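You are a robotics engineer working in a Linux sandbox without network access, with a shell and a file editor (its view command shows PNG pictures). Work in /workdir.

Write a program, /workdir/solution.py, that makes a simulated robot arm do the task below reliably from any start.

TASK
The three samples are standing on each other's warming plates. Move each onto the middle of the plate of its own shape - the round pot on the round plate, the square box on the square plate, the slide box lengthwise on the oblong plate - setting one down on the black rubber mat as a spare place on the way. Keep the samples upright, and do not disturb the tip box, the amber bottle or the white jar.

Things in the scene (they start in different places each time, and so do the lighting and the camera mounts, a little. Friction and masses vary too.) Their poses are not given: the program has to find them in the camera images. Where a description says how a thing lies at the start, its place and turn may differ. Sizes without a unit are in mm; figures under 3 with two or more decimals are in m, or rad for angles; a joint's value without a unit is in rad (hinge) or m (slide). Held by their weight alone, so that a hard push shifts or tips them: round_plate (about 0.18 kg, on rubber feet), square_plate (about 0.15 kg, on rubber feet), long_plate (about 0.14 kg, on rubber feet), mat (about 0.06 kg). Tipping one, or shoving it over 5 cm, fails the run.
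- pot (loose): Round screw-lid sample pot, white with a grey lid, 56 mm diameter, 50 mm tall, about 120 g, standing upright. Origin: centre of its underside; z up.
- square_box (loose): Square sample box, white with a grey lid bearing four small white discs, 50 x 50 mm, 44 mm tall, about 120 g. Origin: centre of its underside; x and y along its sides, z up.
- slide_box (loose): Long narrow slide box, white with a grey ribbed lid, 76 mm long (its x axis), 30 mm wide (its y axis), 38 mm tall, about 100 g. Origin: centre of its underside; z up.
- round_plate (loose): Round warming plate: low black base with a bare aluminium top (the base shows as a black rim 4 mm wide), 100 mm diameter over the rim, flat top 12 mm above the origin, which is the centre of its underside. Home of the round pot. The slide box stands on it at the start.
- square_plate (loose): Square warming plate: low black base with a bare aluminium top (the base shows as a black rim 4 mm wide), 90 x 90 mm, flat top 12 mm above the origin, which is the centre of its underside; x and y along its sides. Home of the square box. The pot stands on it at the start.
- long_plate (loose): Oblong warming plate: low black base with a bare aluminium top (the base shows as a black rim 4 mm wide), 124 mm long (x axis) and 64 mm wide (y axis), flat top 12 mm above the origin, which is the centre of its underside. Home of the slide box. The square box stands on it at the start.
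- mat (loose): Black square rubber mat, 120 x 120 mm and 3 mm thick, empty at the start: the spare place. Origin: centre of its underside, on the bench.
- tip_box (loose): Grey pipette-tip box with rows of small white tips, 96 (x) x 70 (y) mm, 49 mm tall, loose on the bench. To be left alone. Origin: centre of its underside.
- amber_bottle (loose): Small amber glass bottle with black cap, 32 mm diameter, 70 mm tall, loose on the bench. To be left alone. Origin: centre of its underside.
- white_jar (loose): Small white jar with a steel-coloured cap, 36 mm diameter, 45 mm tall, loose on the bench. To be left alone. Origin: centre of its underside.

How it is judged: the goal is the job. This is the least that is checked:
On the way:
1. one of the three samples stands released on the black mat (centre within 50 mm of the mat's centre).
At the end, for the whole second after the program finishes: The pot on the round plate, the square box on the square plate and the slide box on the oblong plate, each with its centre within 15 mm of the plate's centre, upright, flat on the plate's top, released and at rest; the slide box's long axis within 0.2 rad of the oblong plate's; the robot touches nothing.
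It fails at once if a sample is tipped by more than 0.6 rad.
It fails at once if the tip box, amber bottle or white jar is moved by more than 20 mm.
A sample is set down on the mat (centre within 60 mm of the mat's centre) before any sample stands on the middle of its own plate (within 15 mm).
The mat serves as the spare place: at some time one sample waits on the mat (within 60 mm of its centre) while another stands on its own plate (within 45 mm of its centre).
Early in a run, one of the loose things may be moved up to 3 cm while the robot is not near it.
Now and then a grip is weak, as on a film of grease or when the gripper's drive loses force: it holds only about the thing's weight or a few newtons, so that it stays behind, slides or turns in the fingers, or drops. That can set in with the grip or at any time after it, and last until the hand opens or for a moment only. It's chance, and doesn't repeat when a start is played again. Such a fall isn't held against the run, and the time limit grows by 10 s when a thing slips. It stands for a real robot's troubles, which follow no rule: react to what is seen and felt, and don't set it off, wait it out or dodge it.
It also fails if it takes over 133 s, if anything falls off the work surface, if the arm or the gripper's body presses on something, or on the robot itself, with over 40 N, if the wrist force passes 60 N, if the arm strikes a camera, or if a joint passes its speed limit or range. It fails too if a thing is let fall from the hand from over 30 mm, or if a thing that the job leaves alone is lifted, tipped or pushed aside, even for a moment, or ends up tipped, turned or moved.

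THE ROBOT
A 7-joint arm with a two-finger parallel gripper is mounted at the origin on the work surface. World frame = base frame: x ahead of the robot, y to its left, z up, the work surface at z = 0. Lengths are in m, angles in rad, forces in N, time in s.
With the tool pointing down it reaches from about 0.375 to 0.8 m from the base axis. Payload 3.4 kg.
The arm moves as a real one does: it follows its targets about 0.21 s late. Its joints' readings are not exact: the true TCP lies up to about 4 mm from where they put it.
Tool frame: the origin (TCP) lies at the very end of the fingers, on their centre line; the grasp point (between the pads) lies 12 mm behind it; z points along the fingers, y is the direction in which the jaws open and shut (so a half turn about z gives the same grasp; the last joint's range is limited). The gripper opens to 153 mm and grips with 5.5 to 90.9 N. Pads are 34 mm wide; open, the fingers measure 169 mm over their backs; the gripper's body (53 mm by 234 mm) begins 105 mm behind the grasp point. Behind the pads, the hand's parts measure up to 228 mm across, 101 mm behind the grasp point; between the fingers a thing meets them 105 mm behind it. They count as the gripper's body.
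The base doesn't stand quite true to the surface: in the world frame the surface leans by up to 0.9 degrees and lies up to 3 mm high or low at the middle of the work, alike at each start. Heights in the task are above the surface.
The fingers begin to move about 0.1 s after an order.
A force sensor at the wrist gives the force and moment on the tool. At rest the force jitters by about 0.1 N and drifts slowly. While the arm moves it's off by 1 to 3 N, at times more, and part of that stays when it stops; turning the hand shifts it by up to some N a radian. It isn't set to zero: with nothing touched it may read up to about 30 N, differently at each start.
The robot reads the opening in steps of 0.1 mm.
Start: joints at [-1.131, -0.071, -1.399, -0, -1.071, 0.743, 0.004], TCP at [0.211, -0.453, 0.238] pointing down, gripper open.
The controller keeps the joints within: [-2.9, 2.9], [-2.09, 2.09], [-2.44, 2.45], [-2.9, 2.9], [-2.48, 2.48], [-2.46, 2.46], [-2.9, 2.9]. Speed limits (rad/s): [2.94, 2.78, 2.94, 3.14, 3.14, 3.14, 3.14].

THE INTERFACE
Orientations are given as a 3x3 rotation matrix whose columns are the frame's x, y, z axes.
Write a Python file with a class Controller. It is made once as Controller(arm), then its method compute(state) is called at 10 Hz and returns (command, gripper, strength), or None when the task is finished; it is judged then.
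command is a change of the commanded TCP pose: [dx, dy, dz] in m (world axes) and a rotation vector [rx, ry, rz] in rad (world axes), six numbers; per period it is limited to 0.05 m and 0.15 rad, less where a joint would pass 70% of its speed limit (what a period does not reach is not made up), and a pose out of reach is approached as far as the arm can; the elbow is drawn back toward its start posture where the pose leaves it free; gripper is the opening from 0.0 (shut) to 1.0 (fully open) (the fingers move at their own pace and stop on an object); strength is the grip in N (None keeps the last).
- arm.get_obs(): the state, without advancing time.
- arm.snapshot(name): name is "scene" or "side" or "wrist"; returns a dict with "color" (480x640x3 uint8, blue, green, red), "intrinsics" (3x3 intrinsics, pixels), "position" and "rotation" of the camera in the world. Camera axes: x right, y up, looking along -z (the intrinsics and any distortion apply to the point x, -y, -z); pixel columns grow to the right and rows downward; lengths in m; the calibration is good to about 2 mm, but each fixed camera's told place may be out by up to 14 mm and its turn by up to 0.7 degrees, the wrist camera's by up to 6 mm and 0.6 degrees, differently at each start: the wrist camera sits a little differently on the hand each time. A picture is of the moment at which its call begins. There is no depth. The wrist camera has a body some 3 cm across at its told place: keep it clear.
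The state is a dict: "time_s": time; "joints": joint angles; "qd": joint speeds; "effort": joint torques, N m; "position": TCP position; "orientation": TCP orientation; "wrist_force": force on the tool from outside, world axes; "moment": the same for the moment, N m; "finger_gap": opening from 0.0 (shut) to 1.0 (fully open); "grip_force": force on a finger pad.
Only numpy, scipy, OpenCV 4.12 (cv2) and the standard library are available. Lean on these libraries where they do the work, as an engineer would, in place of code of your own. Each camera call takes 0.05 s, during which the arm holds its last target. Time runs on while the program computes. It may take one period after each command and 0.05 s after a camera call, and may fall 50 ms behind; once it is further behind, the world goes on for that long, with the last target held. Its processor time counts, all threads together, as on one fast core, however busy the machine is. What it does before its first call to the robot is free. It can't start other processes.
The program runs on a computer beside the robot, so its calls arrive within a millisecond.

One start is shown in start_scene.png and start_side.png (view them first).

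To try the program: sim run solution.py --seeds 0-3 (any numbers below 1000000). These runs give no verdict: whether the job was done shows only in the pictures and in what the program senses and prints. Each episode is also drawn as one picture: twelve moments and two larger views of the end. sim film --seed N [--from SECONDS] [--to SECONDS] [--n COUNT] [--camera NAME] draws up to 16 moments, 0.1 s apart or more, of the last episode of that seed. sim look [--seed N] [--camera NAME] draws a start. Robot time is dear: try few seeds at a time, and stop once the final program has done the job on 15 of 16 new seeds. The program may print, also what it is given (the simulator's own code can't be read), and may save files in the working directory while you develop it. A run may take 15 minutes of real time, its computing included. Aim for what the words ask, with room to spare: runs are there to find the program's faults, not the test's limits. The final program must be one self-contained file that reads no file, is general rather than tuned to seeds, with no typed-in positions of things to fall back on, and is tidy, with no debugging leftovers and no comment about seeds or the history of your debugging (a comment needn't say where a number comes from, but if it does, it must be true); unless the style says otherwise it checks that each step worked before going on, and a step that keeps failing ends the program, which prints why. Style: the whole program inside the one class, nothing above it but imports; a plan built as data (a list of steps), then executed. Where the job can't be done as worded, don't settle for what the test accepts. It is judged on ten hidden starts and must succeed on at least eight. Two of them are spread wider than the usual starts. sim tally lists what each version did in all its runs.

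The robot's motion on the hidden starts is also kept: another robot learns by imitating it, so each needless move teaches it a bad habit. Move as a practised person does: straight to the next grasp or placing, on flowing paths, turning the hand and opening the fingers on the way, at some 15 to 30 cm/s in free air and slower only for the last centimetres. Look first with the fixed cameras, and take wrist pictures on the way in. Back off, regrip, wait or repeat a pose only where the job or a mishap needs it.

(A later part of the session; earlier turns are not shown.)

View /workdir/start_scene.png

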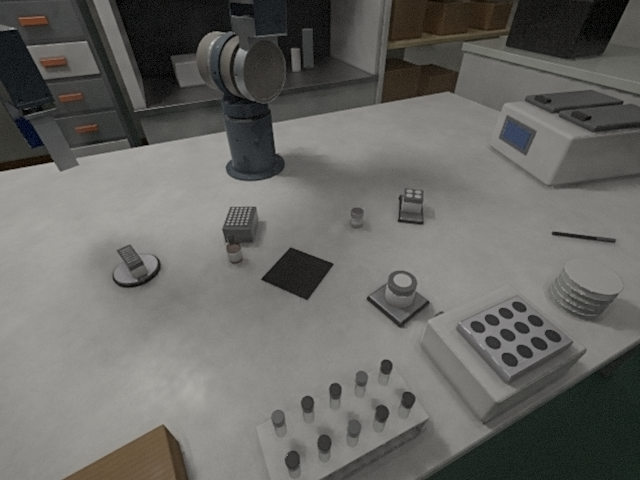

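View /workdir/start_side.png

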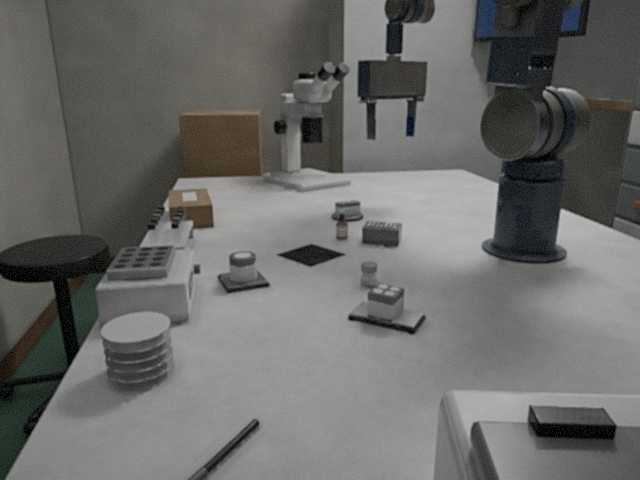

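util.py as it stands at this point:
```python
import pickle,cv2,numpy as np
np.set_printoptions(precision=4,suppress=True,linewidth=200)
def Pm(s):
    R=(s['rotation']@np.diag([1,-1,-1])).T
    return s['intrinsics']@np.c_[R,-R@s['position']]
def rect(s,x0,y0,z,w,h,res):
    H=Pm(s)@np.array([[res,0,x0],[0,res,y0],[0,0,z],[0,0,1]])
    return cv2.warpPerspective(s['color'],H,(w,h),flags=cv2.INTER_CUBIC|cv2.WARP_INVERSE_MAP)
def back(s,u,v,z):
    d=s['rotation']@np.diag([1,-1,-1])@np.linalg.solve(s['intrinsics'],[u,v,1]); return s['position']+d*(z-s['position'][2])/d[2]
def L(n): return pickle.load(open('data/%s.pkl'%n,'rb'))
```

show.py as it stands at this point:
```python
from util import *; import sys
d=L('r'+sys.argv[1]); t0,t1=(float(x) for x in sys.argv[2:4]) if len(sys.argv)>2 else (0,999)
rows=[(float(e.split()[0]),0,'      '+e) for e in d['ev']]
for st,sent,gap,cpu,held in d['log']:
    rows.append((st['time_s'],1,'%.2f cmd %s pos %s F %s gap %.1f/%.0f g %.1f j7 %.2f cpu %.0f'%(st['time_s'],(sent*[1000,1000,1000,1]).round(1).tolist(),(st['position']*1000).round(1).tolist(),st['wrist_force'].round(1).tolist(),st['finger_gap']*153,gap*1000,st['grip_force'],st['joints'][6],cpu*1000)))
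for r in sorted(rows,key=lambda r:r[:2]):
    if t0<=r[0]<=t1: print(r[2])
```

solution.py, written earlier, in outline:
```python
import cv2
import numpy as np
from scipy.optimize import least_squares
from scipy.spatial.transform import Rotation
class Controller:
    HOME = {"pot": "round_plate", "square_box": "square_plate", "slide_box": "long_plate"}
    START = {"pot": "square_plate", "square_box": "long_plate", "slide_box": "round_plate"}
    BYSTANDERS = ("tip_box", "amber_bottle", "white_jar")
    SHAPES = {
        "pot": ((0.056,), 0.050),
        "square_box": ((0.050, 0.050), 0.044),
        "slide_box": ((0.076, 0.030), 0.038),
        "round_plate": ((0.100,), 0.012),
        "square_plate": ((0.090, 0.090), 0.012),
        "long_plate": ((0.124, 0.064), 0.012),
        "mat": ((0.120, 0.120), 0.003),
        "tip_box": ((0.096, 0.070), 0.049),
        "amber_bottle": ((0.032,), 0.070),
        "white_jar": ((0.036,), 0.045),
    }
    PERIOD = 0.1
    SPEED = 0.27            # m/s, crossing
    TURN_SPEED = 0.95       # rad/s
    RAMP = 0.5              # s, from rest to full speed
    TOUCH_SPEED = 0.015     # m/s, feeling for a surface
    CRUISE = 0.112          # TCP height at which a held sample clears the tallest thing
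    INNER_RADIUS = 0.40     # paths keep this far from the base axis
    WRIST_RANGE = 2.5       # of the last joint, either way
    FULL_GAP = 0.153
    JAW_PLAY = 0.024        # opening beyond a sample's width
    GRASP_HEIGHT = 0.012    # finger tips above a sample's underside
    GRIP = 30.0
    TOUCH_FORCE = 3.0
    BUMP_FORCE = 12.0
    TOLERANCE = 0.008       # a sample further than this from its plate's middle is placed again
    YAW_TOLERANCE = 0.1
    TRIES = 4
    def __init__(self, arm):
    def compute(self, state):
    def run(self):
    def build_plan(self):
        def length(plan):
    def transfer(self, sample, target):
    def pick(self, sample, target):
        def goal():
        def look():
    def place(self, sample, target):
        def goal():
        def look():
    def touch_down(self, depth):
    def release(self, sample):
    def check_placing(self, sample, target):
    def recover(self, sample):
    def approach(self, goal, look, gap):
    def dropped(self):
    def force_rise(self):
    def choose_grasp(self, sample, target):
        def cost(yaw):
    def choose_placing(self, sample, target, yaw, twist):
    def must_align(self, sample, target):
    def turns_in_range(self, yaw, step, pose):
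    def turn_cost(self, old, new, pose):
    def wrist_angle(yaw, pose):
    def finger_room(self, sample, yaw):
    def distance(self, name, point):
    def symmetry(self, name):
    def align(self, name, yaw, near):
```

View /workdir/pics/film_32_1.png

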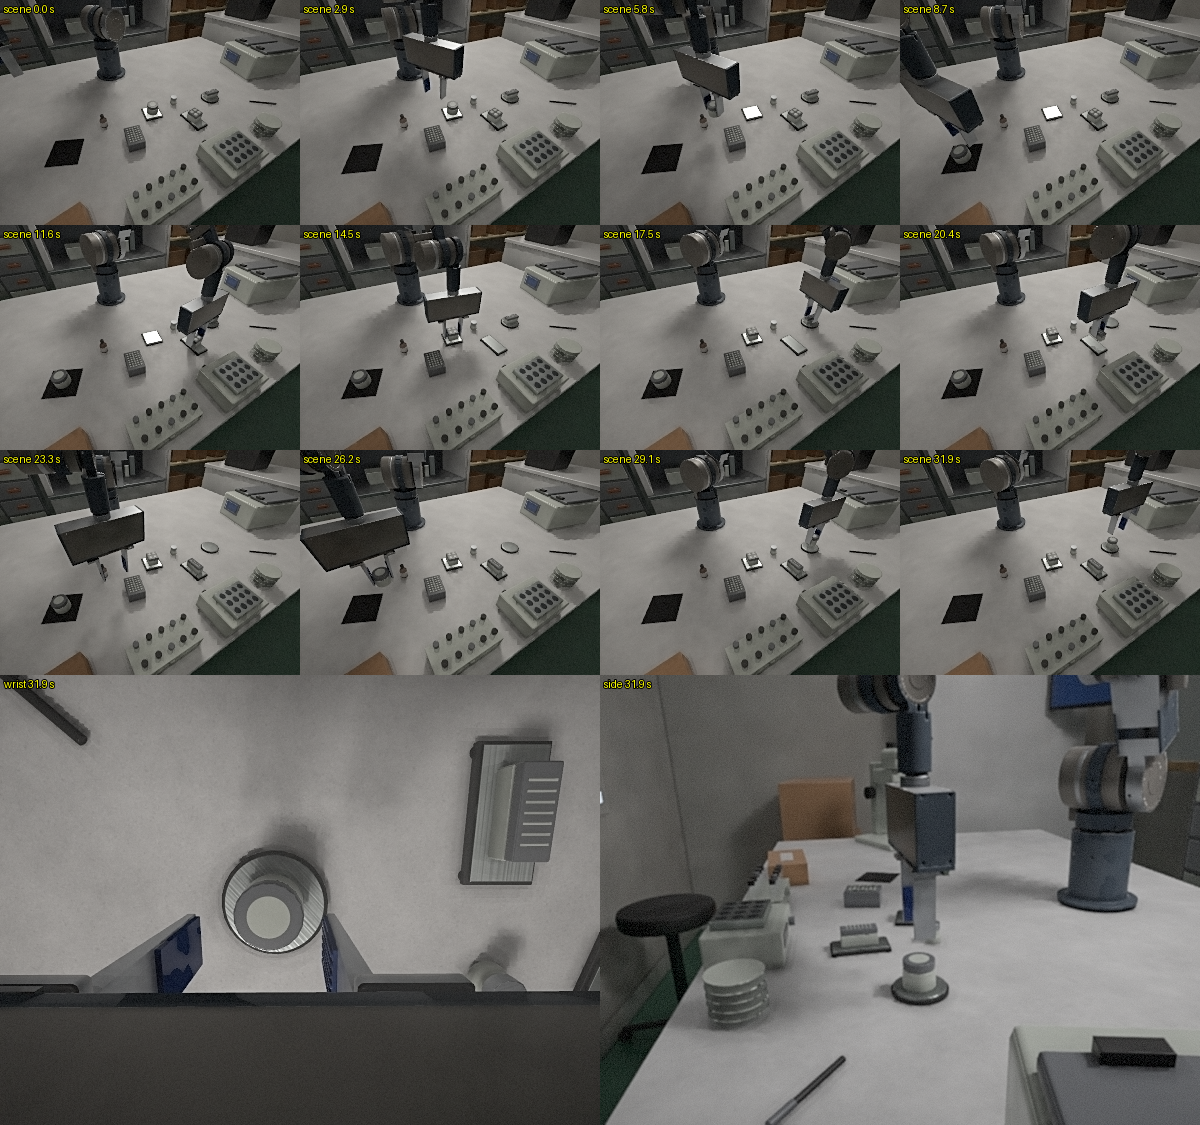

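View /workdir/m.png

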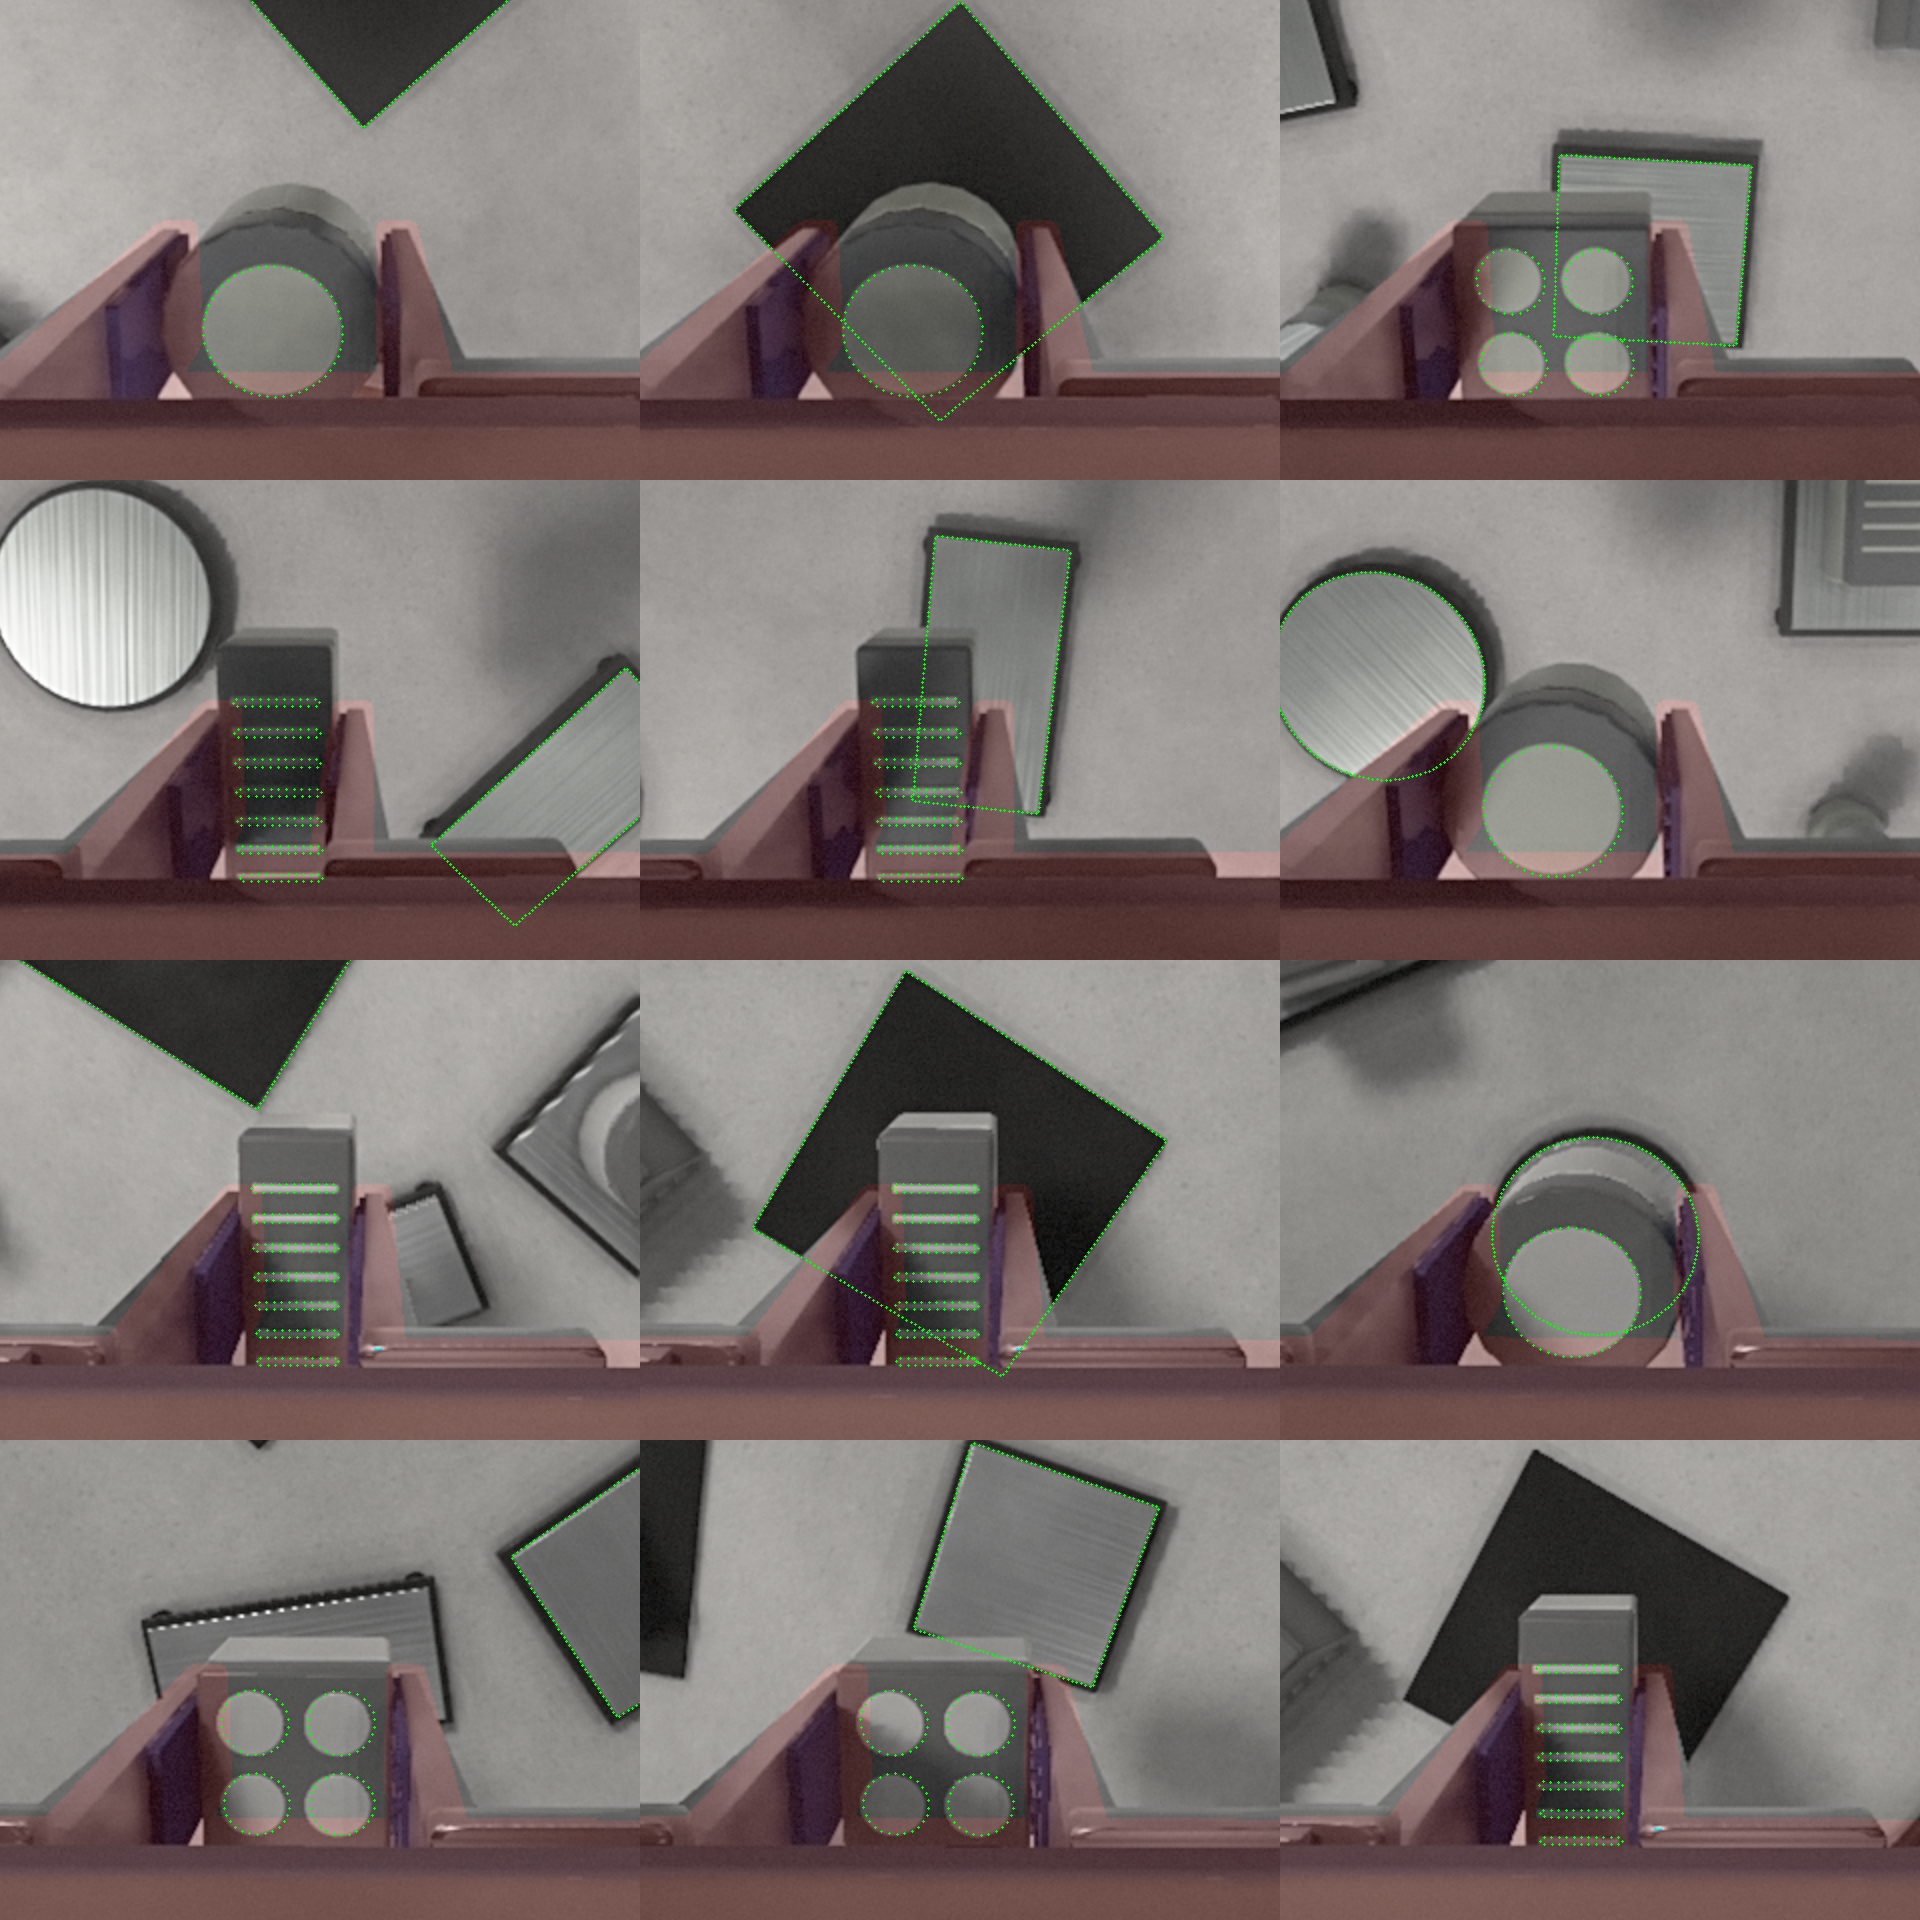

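```bash
cd /workdir; cat > ba.py <<'E'
from util import *; from solution import Controller; import sys
from scipy.optimize import least_squares
from scipy.spatial.transform import Rotation as Ro
def collect(seed):
    d=L('r%d'%seed); c=Controller(None); c.mount=d['mount']; obs=[]
    class A:
        get_obs=lambda s:s.p['state']
        snapshot=lambda s,n:s.p['shot']
    c.arm=A()
    for p in d['pics']:
        if p['cam']!='wrist' or not p['fits'] or p['state']['time_s']<2.8: continue
        c.arm.p=p; v=c.wrist_view()
        for n,q in p['fits']:
            e=c.marks[n]; X,nn=c.place_edges(e,q,v); u=c.project(v['matrix'],X); al=c.project(v['matrix'],X+1e-4*np.c_[nn[:,1],-nn[:,0],0*nn[:,0]])-u
            ac=np.c_[al[:,1],-al[:,0]]/np.linalg.norm(al,axis=1)[:,None]; off=np.arange(-2.5,2.6,.25)
            pr=cv2.remap(v['grey'],(u[:,None]+off[:,None]*ac[:,None]).astype(np.float32),None,cv2.INTER_CUBIC); st=np.maximum(np.diff(pr,axis=1),0); st=np.maximum(st-.4*st.max(1,keepdims=True),0)
            m=(st*(off[1:]-.125)).sum(1)/(st.sum(1)+1e-9); ok=c.visible(v,X)&(np.abs(m)<1)&(st.max(1)>1.5)
            key=(n,p['support'].get(n)) 
            obs.append((key,q,e[ok],(u+m[:,None]*ac)[ok],ac[ok],p['state'],p['shot']['intrinsics']))
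    return c,obs
for seed in map(int,sys.argv[1:]):
    c,obs=collect(seed); keys=sorted({o[0] for o in obs},key=str); names=sorted({k[0] for k in keys})
    q0={k:[o[1] for o in obs if o[0]==k][-1] for k in keys}
    def res(x):
        out=[x[:3]/.005,x[3:6]/.01,x[8:8+len(names)]/.05,x[8+len(names):][3::4]]
        for k,q,e,u,ac,st,K in obs:
            i=8+len(names)+4*keys.index(k); q=q0[k]+x[i:i+4]; q[3]=c.align(k[0],q[3],_q(k,st)); e=e.copy(); e[:,:2]*=1+x[8+names.index(k[0])]
            X,_=c.place_edges(e,q,dict(eye=np.zeros(3))); R=st['orientation']@c.mount[1]@Ro.from_rotvec(x[3:6]).as_matrix(); t=st['position']+st['orientation']@(c.mount[0]+x[:3])
            Y=(X-t)@R*[1,-1,-1]; y=Y[:,:2]/Y[:,2:]; y=y*(1+x[6]+x[7]*(y**2).sum(1,keepdims=True))
            out.append(((y*K[0,0]+K[:2,2]-u)*ac).sum(1)*.3)
        return np.concatenate(out)
    qq={(o[0],o[5]['time_s']):o[1][3] for o in obs}; _q=lambda k,st:qq[k,st['time_s']]
    x0=np.zeros(8+len(names)+4*len(keys)); r=least_squares(res,x0,loss='soft_l1',f_scale=.1,x_scale='jac'); x=r.x
    print(seed,'rms',res(x0).std()/.3,r.fun.std()/.3,'t',x[:3]*1000,'rot deg',np.degrees(x[3:6]),'f,k1',x[6:8]); print({n:round(1+v,4) for n,v in zip(names,x[8:].tolist())})
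    for j,k in enumerate(keys): print('  ',k,((q0[k]+x[8+len(names)+4*j:][:4])*1000)[:3].round(1),(x[8+len(names)+4*j:][:3]*1000).round(1))
E
python3 ba.py 1 2; python3 show.py 2 5 8;  python3 show.py 1 13.9 14.8; python3 show.py 1 20.5 21.4
```

```text
1 rms 0.7766217899491537 0.23530240500922525 t [  0.9425  -0.9748 -13.0527] rot deg [0.2133 0.0603 0.3549] f,k1 [-0.0113 -0.0008]
{'long_plate': 0.9984, 'mat': 0.9929, 'pot': 1.002, 'round_plate': 0.9977, 'slide_box': 0.9976, 'square_box': 0.994, 'square_plate': 0.9977}
   ('long_plate', None) [634.5 195.   16.5] [ 0.7 -0.7 16.4]
   ('mat', None) [ 542.6 -378.2   14.3] [ 1.1 -0.8 18.6]
   ('pot', 'mat') [ 543.1 -378.    17.7] [ 0.2 -0.8 14.8]
   ('pot', 'round_plate') [545.1 396.9  24.5] [-0.1 -0.9 14.5]
   ('pot', 'square_plate') [493.3  46.2  26.5] [-0.7 -0.7 15.5]
   ('round_plate', None) [544.4 395.7  14.8] [ 0.7 -0.9 17.6]
   ('slide_box', 'long_plate') [634.9 195.2  27.4] [ 0.2 -1.  15.3]
   ('slide_box', 'round_plate') [545.7 394.2  27.2] [ 0.5  0.3 15.8]
   ('square_box', 'long_plate') [634.1 193.7  28.8] [ 0.8 -0.9 17.5]
   ('square_box', 'square_plate') [494.8  43.3  25.9] [ 0.1 -1.2 16. ]
   ('square_plate', None) [493.5  43.3  14.7] [ 0.6 -1.  17.2]
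2 rms 2.174773820747932 1.634726224937041 t [-1.1542 -1.3102  0.0838] rot deg [0.4642 0.2459 0.3558] f,k1 [0.066  0.0153]
{'long_plate': 0.9979, 'mat': 0.9865, 'pot': 1.0051, 'round_plate': 0.9741, 'slide_box': 0.9932, 'square_box': 0.9921, 'square_plate': 0.9969}
   ('long_plate', None) [464.2   7.4 -20.6] [ -0.2   0.7 -21.6]
   ('mat', None) [559.5 155.  -21.4] [  0.4   0.4 -16.8]
   ('pot', 'round_plate') [ 434.5 -167.    -3.5] [ -0.   -0.7 -13.9]
   ('pot', 'square_plate') [604.3 -46.5  -6.2] [ -0.5  -0.6 -18.6]
   ('round_plate', None) [ 435.  -164.8  -14.7] [  1.4   0.5 -12. ]
   ('slide_box', 'long_plate') [464.9   5.7  -2. ] [ -0.2  -0.6 -13. ]
   ('slide_box', 'mat') [559.3 154.3 -16.3] [ -0.5   0.2 -18.4]
   ('slide_box', 'round_plate') [ 432.3 -162.6   -5.4] [  0.6   0.1 -15. ]
   ('square_box', 'long_plate') [464.7   9.   -4. ] [  0.5   0.4 -13.8]
   ('square_box', 'square_plate') [604.3 -48.2   0.5] [  0.5  -0.8 -11.6]
   ('square_plate', None) [602.5 -48.1 -20. ] [ -0.3  -0.5 -20.3]
5.08 cmd [494.3, 16.0, 112.0, 3.8] pos [469.2, -61.1, 114.2] F [-1.5, -1.5, -19.6] gap 29.9/0 g 30.0 j7 -0.80 cpu 0
5.18 cmd [503.2, 41.5, 112.0, 3.8] pos [477.9, -35.8, 114.5] F [-1.8, -2.4, -19.1] gap 29.9/0 g 30.0 j7 -0.75 cpu 1
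      5.28 hold True [-0.03, -0.86, -12.58, -3.14]
      5.28 meas mat True [560.48, 156.33, -5.56, 0.11] hand [486.63, -10.42, 114.6, 3.82]
5.28 cmd [518.0, 80.4, 112.0, 3.8] pos [486.6, -10.4, 114.6] F [-1.5, -1.4, -17.7] gap 29.9/0 g 30.0 j7 -0.69 cpu 42
5.43 cmd [531.0, 107.2, 112.0, 3.8] pos [498.9, 25.2, 114.8] F [-2.4, -1.0, -17.3] gap 29.9/0 g 30.0 j7 -0.62 cpu 1
      5.53 hold True [-0.03, -0.83, -12.65, -3.14]
      5.53 meas mat True [560.17, 155.88, -5.52, 0.11] hand [507.65, 49.58, 114.75, 3.82]
5.53 cmd [550.1, 139.8, 112.0, 3.8] pos [507.6, 49.6, 114.7] F [-4.1, -1.7, -17.3] gap 29.9/0 g 30.0 j7 -0.57 cpu 49
5.68 cmd [557.8, 151.2, 111.1, 3.8] pos [524.5, 88.8, 115.1] F [-0.4, -1.4, -18.4] gap 29.9/0 g 30.0 j7 -0.51 cpu 1
      5.78 hold True [0.01, -0.82, -12.72, -3.14]
      5.78 meas mat True [559.7, 155.41, -5.63, 0.11] hand [535.82, 111.99, 115.14, 3.82]
5.78 cmd [560.4, 155.0, 99.8, 3.8] pos [535.8, 112.0, 115.1] F [-2.0, -1.2, -17.0] gap 29.9/0 g 30.0 j7 -0.47 cpu 31
5.93 cmd [560.2, 154.8, 83.1, 3.8] pos [552.5, 140.2, 114.4] F [-1.9, -1.9, -18.1] gap 29.9/0 g 30.0 j7 -0.43 cpu 1
      6.03 hold True [0.17, -0.86, -12.88, -3.14]
      6.03 meas mat True [559.1, 154.6, -4.6, 0.11] hand [558.23, 149.0, 109.87, 3.82]
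6.03 cmd [560.0, 154.4, 51.6, 3.8] pos [558.2, 149.0, 109.9] F [-2.0, 0.3, -15.2] gap 29.9/0 g 30.0 j7 -0.42 cpu 35
6.18 cmd [559.8, 154.1, 33.2, 3.8] pos [559.2, 152.0, 92.3] F [-2.5, -0.4, -16.7] gap 29.9/0 g 30.0 j7 -0.41 cpu 1
      6.28 hold True [0.03, -0.8, -12.66, -3.14]
      6.28 meas mat True [559.11, 154.61, -4.58, 0.11] hand [560.63, 152.63, 75.24, 3.82]
6.28 cmd [559.8, 154.0, 17.6, 3.8] pos [560.6, 152.6, 75.2] F [-1.5, -1.8, -17.0] gap 29.9/0 g 30.0 j7 -0.40 cpu 45
6.43 cmd [559.8, 154.0, 14.5, 3.8] pos [557.5, 152.0, 45.0] F [-1.7, -1.5, -19.2] gap 29.9/0 g 30.0 j7 -0.40 cpu 1
6.53 cmd [559.8, 154.0, 12.8, 3.8] pos [557.8, 152.4, 31.2] F [0.2, -2.0, -18.6] gap 29.9/0 g 30.0 j7 -0.40 cpu 1
6.63 cmd [559.8, 154.0, 11.1, 3.8] pos [558.7, 152.9, 22.4] F [-2.5, -2.0, -18.5] gap 29.9/0 g 30.0 j7 -0.40 cpu 1
6.73 cmd [559.8, 154.0, 9.5, 3.8] pos [559.7, 153.3, 17.9] F [-1.0, -1.2, -18.2] gap 29.9/0 g 30.0 j7 -0.40 cpu 2
      6.83 release slide_box [559.96, 154.29, 2.82, 0.68] on [559.11, 154.61, -4.58, 0.11]
6.83 cmd [559.8, 154.0, 15.5, 3.8] pos [560.5, 153.7, 15.5] F [-2.2, -1.1, -6.1] gap 29.9/50 g 30.0 j7 -0.40 cpu 1
6.93 cmd [559.8, 154.0, 15.5, 3.8] pos [560.5, 153.7, 15.4] F [-9.3, -4.6, 6.0] gap 29.9/50 g 30.0 j7 -0.40 cpu 1
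7.03 cmd [559.8, 154.0, 17.0, 3.8] pos [561.5, 154.0, 15.1] F [-1.6, -1.1, -16.4] gap 43.3/50 g 0.0 j7 -0.40 cpu 0
      7.13 meas slide_box True [565.93, 159.37, 2.1, 0.68] hand [561.11, 153.92, 15.07, 3.82]
7.13 cmd [559.8, 154.0, 35.1, 3.8] pos [561.1, 153.9, 15.1] F [-1.3, -1.4, -16.5] gap 49.2/50 g 0.0 j7 -0.40 cpu 37
7.28 cmd [559.9, 153.4, 58.7, 3.8] pos [559.5, 153.5, 16.5] F [-1.9, -1.7, -16.9] gap 49.9/50 g 0.0 j7 -0.40 cpu 1
7.38 cmd [560.9, 148.4, 84.0, 3.8] pos [557.9, 153.0, 23.3] F [-2.7, -1.4, -18.4] gap 50.0/50 g 0.0 j7 -0.40 cpu 1
7.48 cmd [563.5, 135.8, 102.7, 3.8] pos [558.3, 153.1, 39.5] F [-1.4, -1.7, -17.8] gap 50.0/50 g 0.0 j7 -0.40 cpu 1
7.58 cmd [567.7, 115.6, 110.9, 3.8] pos [561.0, 151.9, 62.4] F [-1.1, -1.4, -15.2] gap 50.0/50 g 0.0 j7 -0.41 cpu 1
7.68 cmd [573.0, 90.2, 112.0, 3.8] pos [564.7, 145.6, 85.2] F [-1.5, -1.5, -15.1] gap 50.0/80 g 0.0 j7 -0.42 cpu 1
7.78 cmd [578.5, 63.8, 112.0, 3.8] pos [568.4, 132.1, 101.2] F [-3.6, -0.3, -16.4] gap 50.0/80 g 0.0 j7 -0.45 cpu 0
      7.88 meas square_plate True [601.89, -49.86, -1.89, -0.04] hand [571.63, 111.98, 108.65, 3.82]
      7.88 meas pot False [603.28, -45.13, 10.07, 0.0] hand [571.63, 111.98, 108.65, 3.82]
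7.88 cmd [586.9, 24.0, 112.0, 3.8] pos [571.6, 112.0, 108.6] F [-2.8, -2.4, -15.3] gap 63.7/80 g 0.0 j7 -0.48 cpu 26
13.97 cmd [493.8, 44.0, 20.2, 2.9] pos [494.3, 43.8, 27.9] F [4.0, -6.1, -6.6] gap 49.9/0 g 30.0 j7 0.29 cpu 1
14.07 cmd [493.8, 44.0, 18.6, 2.9] pos [495.1, 43.8, 26.1] F [4.1, -6.6, -6.0] gap 49.9/0 g 30.0 j7 0.29 cpu 1
14.17 cmd [493.8, 44.0, 16.9, 2.9] pos [495.0, 43.7, 24.0] F [4.6, -6.4, -5.5] gap 49.9/0 g 30.0 j7 0.29 cpu 1
14.27 cmd [493.8, 44.0, 23.3, 2.9] pos [495.0, 43.7, 23.3] F [-3.1, -7.0, 25.2] gap 49.9/70 g 30.0 j7 0.29 cpu 1
      14.27 release square_box [494.08, 43.87, 9.43, -0.2] on [492.93, 44.21, -2.5, 1.37]
14.37 cmd [493.8, 44.0, 23.3, 2.9] pos [495.0, 43.7, 23.3] F [-5.3, -7.0, 33.4] gap 49.9/70 g 30.0 j7 0.29 cpu 1
14.47 cmd [493.8, 44.0, 25.0, 2.9] pos [495.7, 43.8, 22.4] F [4.4, -5.6, -4.9] gap 63.3/70 g 0.0 j7 0.29 cpu 1
14.57 cmd [493.8, 44.0, 43.8, 2.9] pos [494.8, 43.7, 22.3] F [3.8, -6.1, -5.3] gap 69.2/70 g 0.0 j7 0.29 cpu 29
      14.57 meas square_box True [494.64, 44.49, 9.91, -0.2] hand [494.83, 43.68, 22.33, 2.94]
14.72 cmd [493.9, 44.8, 67.3, 2.9] pos [493.2, 43.5, 24.2] F [4.1, -6.3, -5.8] gap 69.9/70 g 0.0 j7 0.29 cpu 1
20.57 cmd [633.8, 195.6, 27.6, 3.2] pos [631.3, 195.0, 48.7] F [3.7, -5.5, -7.0] gap 29.9/0 g 30.0 j7 0.26 cpu 1
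20.67 cmd [633.8, 195.6, 26.0, 3.2] pos [632.0, 195.0, 38.1] F [3.2, -4.9, -6.7] gap 29.9/0 g 30.0 j7 0.26 cpu 1
20.77 cmd [633.8, 195.6, 24.3, 3.2] pos [633.1, 195.2, 32.7] F [4.0, -5.0, -6.6] gap 29.9/0 g 30.0 j7 0.26 cpu 1
20.87 cmd [633.8, 195.6, 22.6, 3.2] pos [634.3, 195.4, 30.3] F [3.8, -5.5, -6.2] gap 29.9/0 g 30.0 j7 0.26 cpu 1
20.97 cmd [633.8, 195.6, 21.0, 3.2] pos [634.8, 195.5, 28.5] F [4.0, -4.9, -6.1] gap 29.9/0 g 30.0 j7 0.26 cpu 1
21.07 cmd [633.8, 195.6, 26.5, 3.2] pos [634.6, 195.4, 26.5] F [-0.3, -6.1, 11.4] gap 29.9/50 g 30.0 j7 0.26 cpu 0
      21.07 release slide_box [634.54, 195.4, 12.73, 0.05] on [633.74, 195.6, 0.11, 0.05]
21.17 cmd [633.8, 195.6, 26.5, 3.2] pos [634.8, 195.5, 26.3] F [-0.6, -5.7, 15.0] gap 29.9/50 g 30.0 j7 0.26 cpu 1
21.27 cmd [633.8, 195.6, 28.2, 3.2] pos [635.2, 195.6, 25.8] F [4.5, -4.8, -5.0] gap 43.3/50 g 0.0 j7 0.26 cpu 1
21.37 cmd [633.8, 195.6, 47.2, 3.2] pos [634.7, 195.4, 25.7] F [4.2, -5.0, -5.1] gap 49.2/50 g 0.0 j7 0.26 cpu 39
      21.37 meas slide_box True [634.72, 196.25, 12.09, 0.05] hand [634.7, 195.41, 25.73, 3.19]
```

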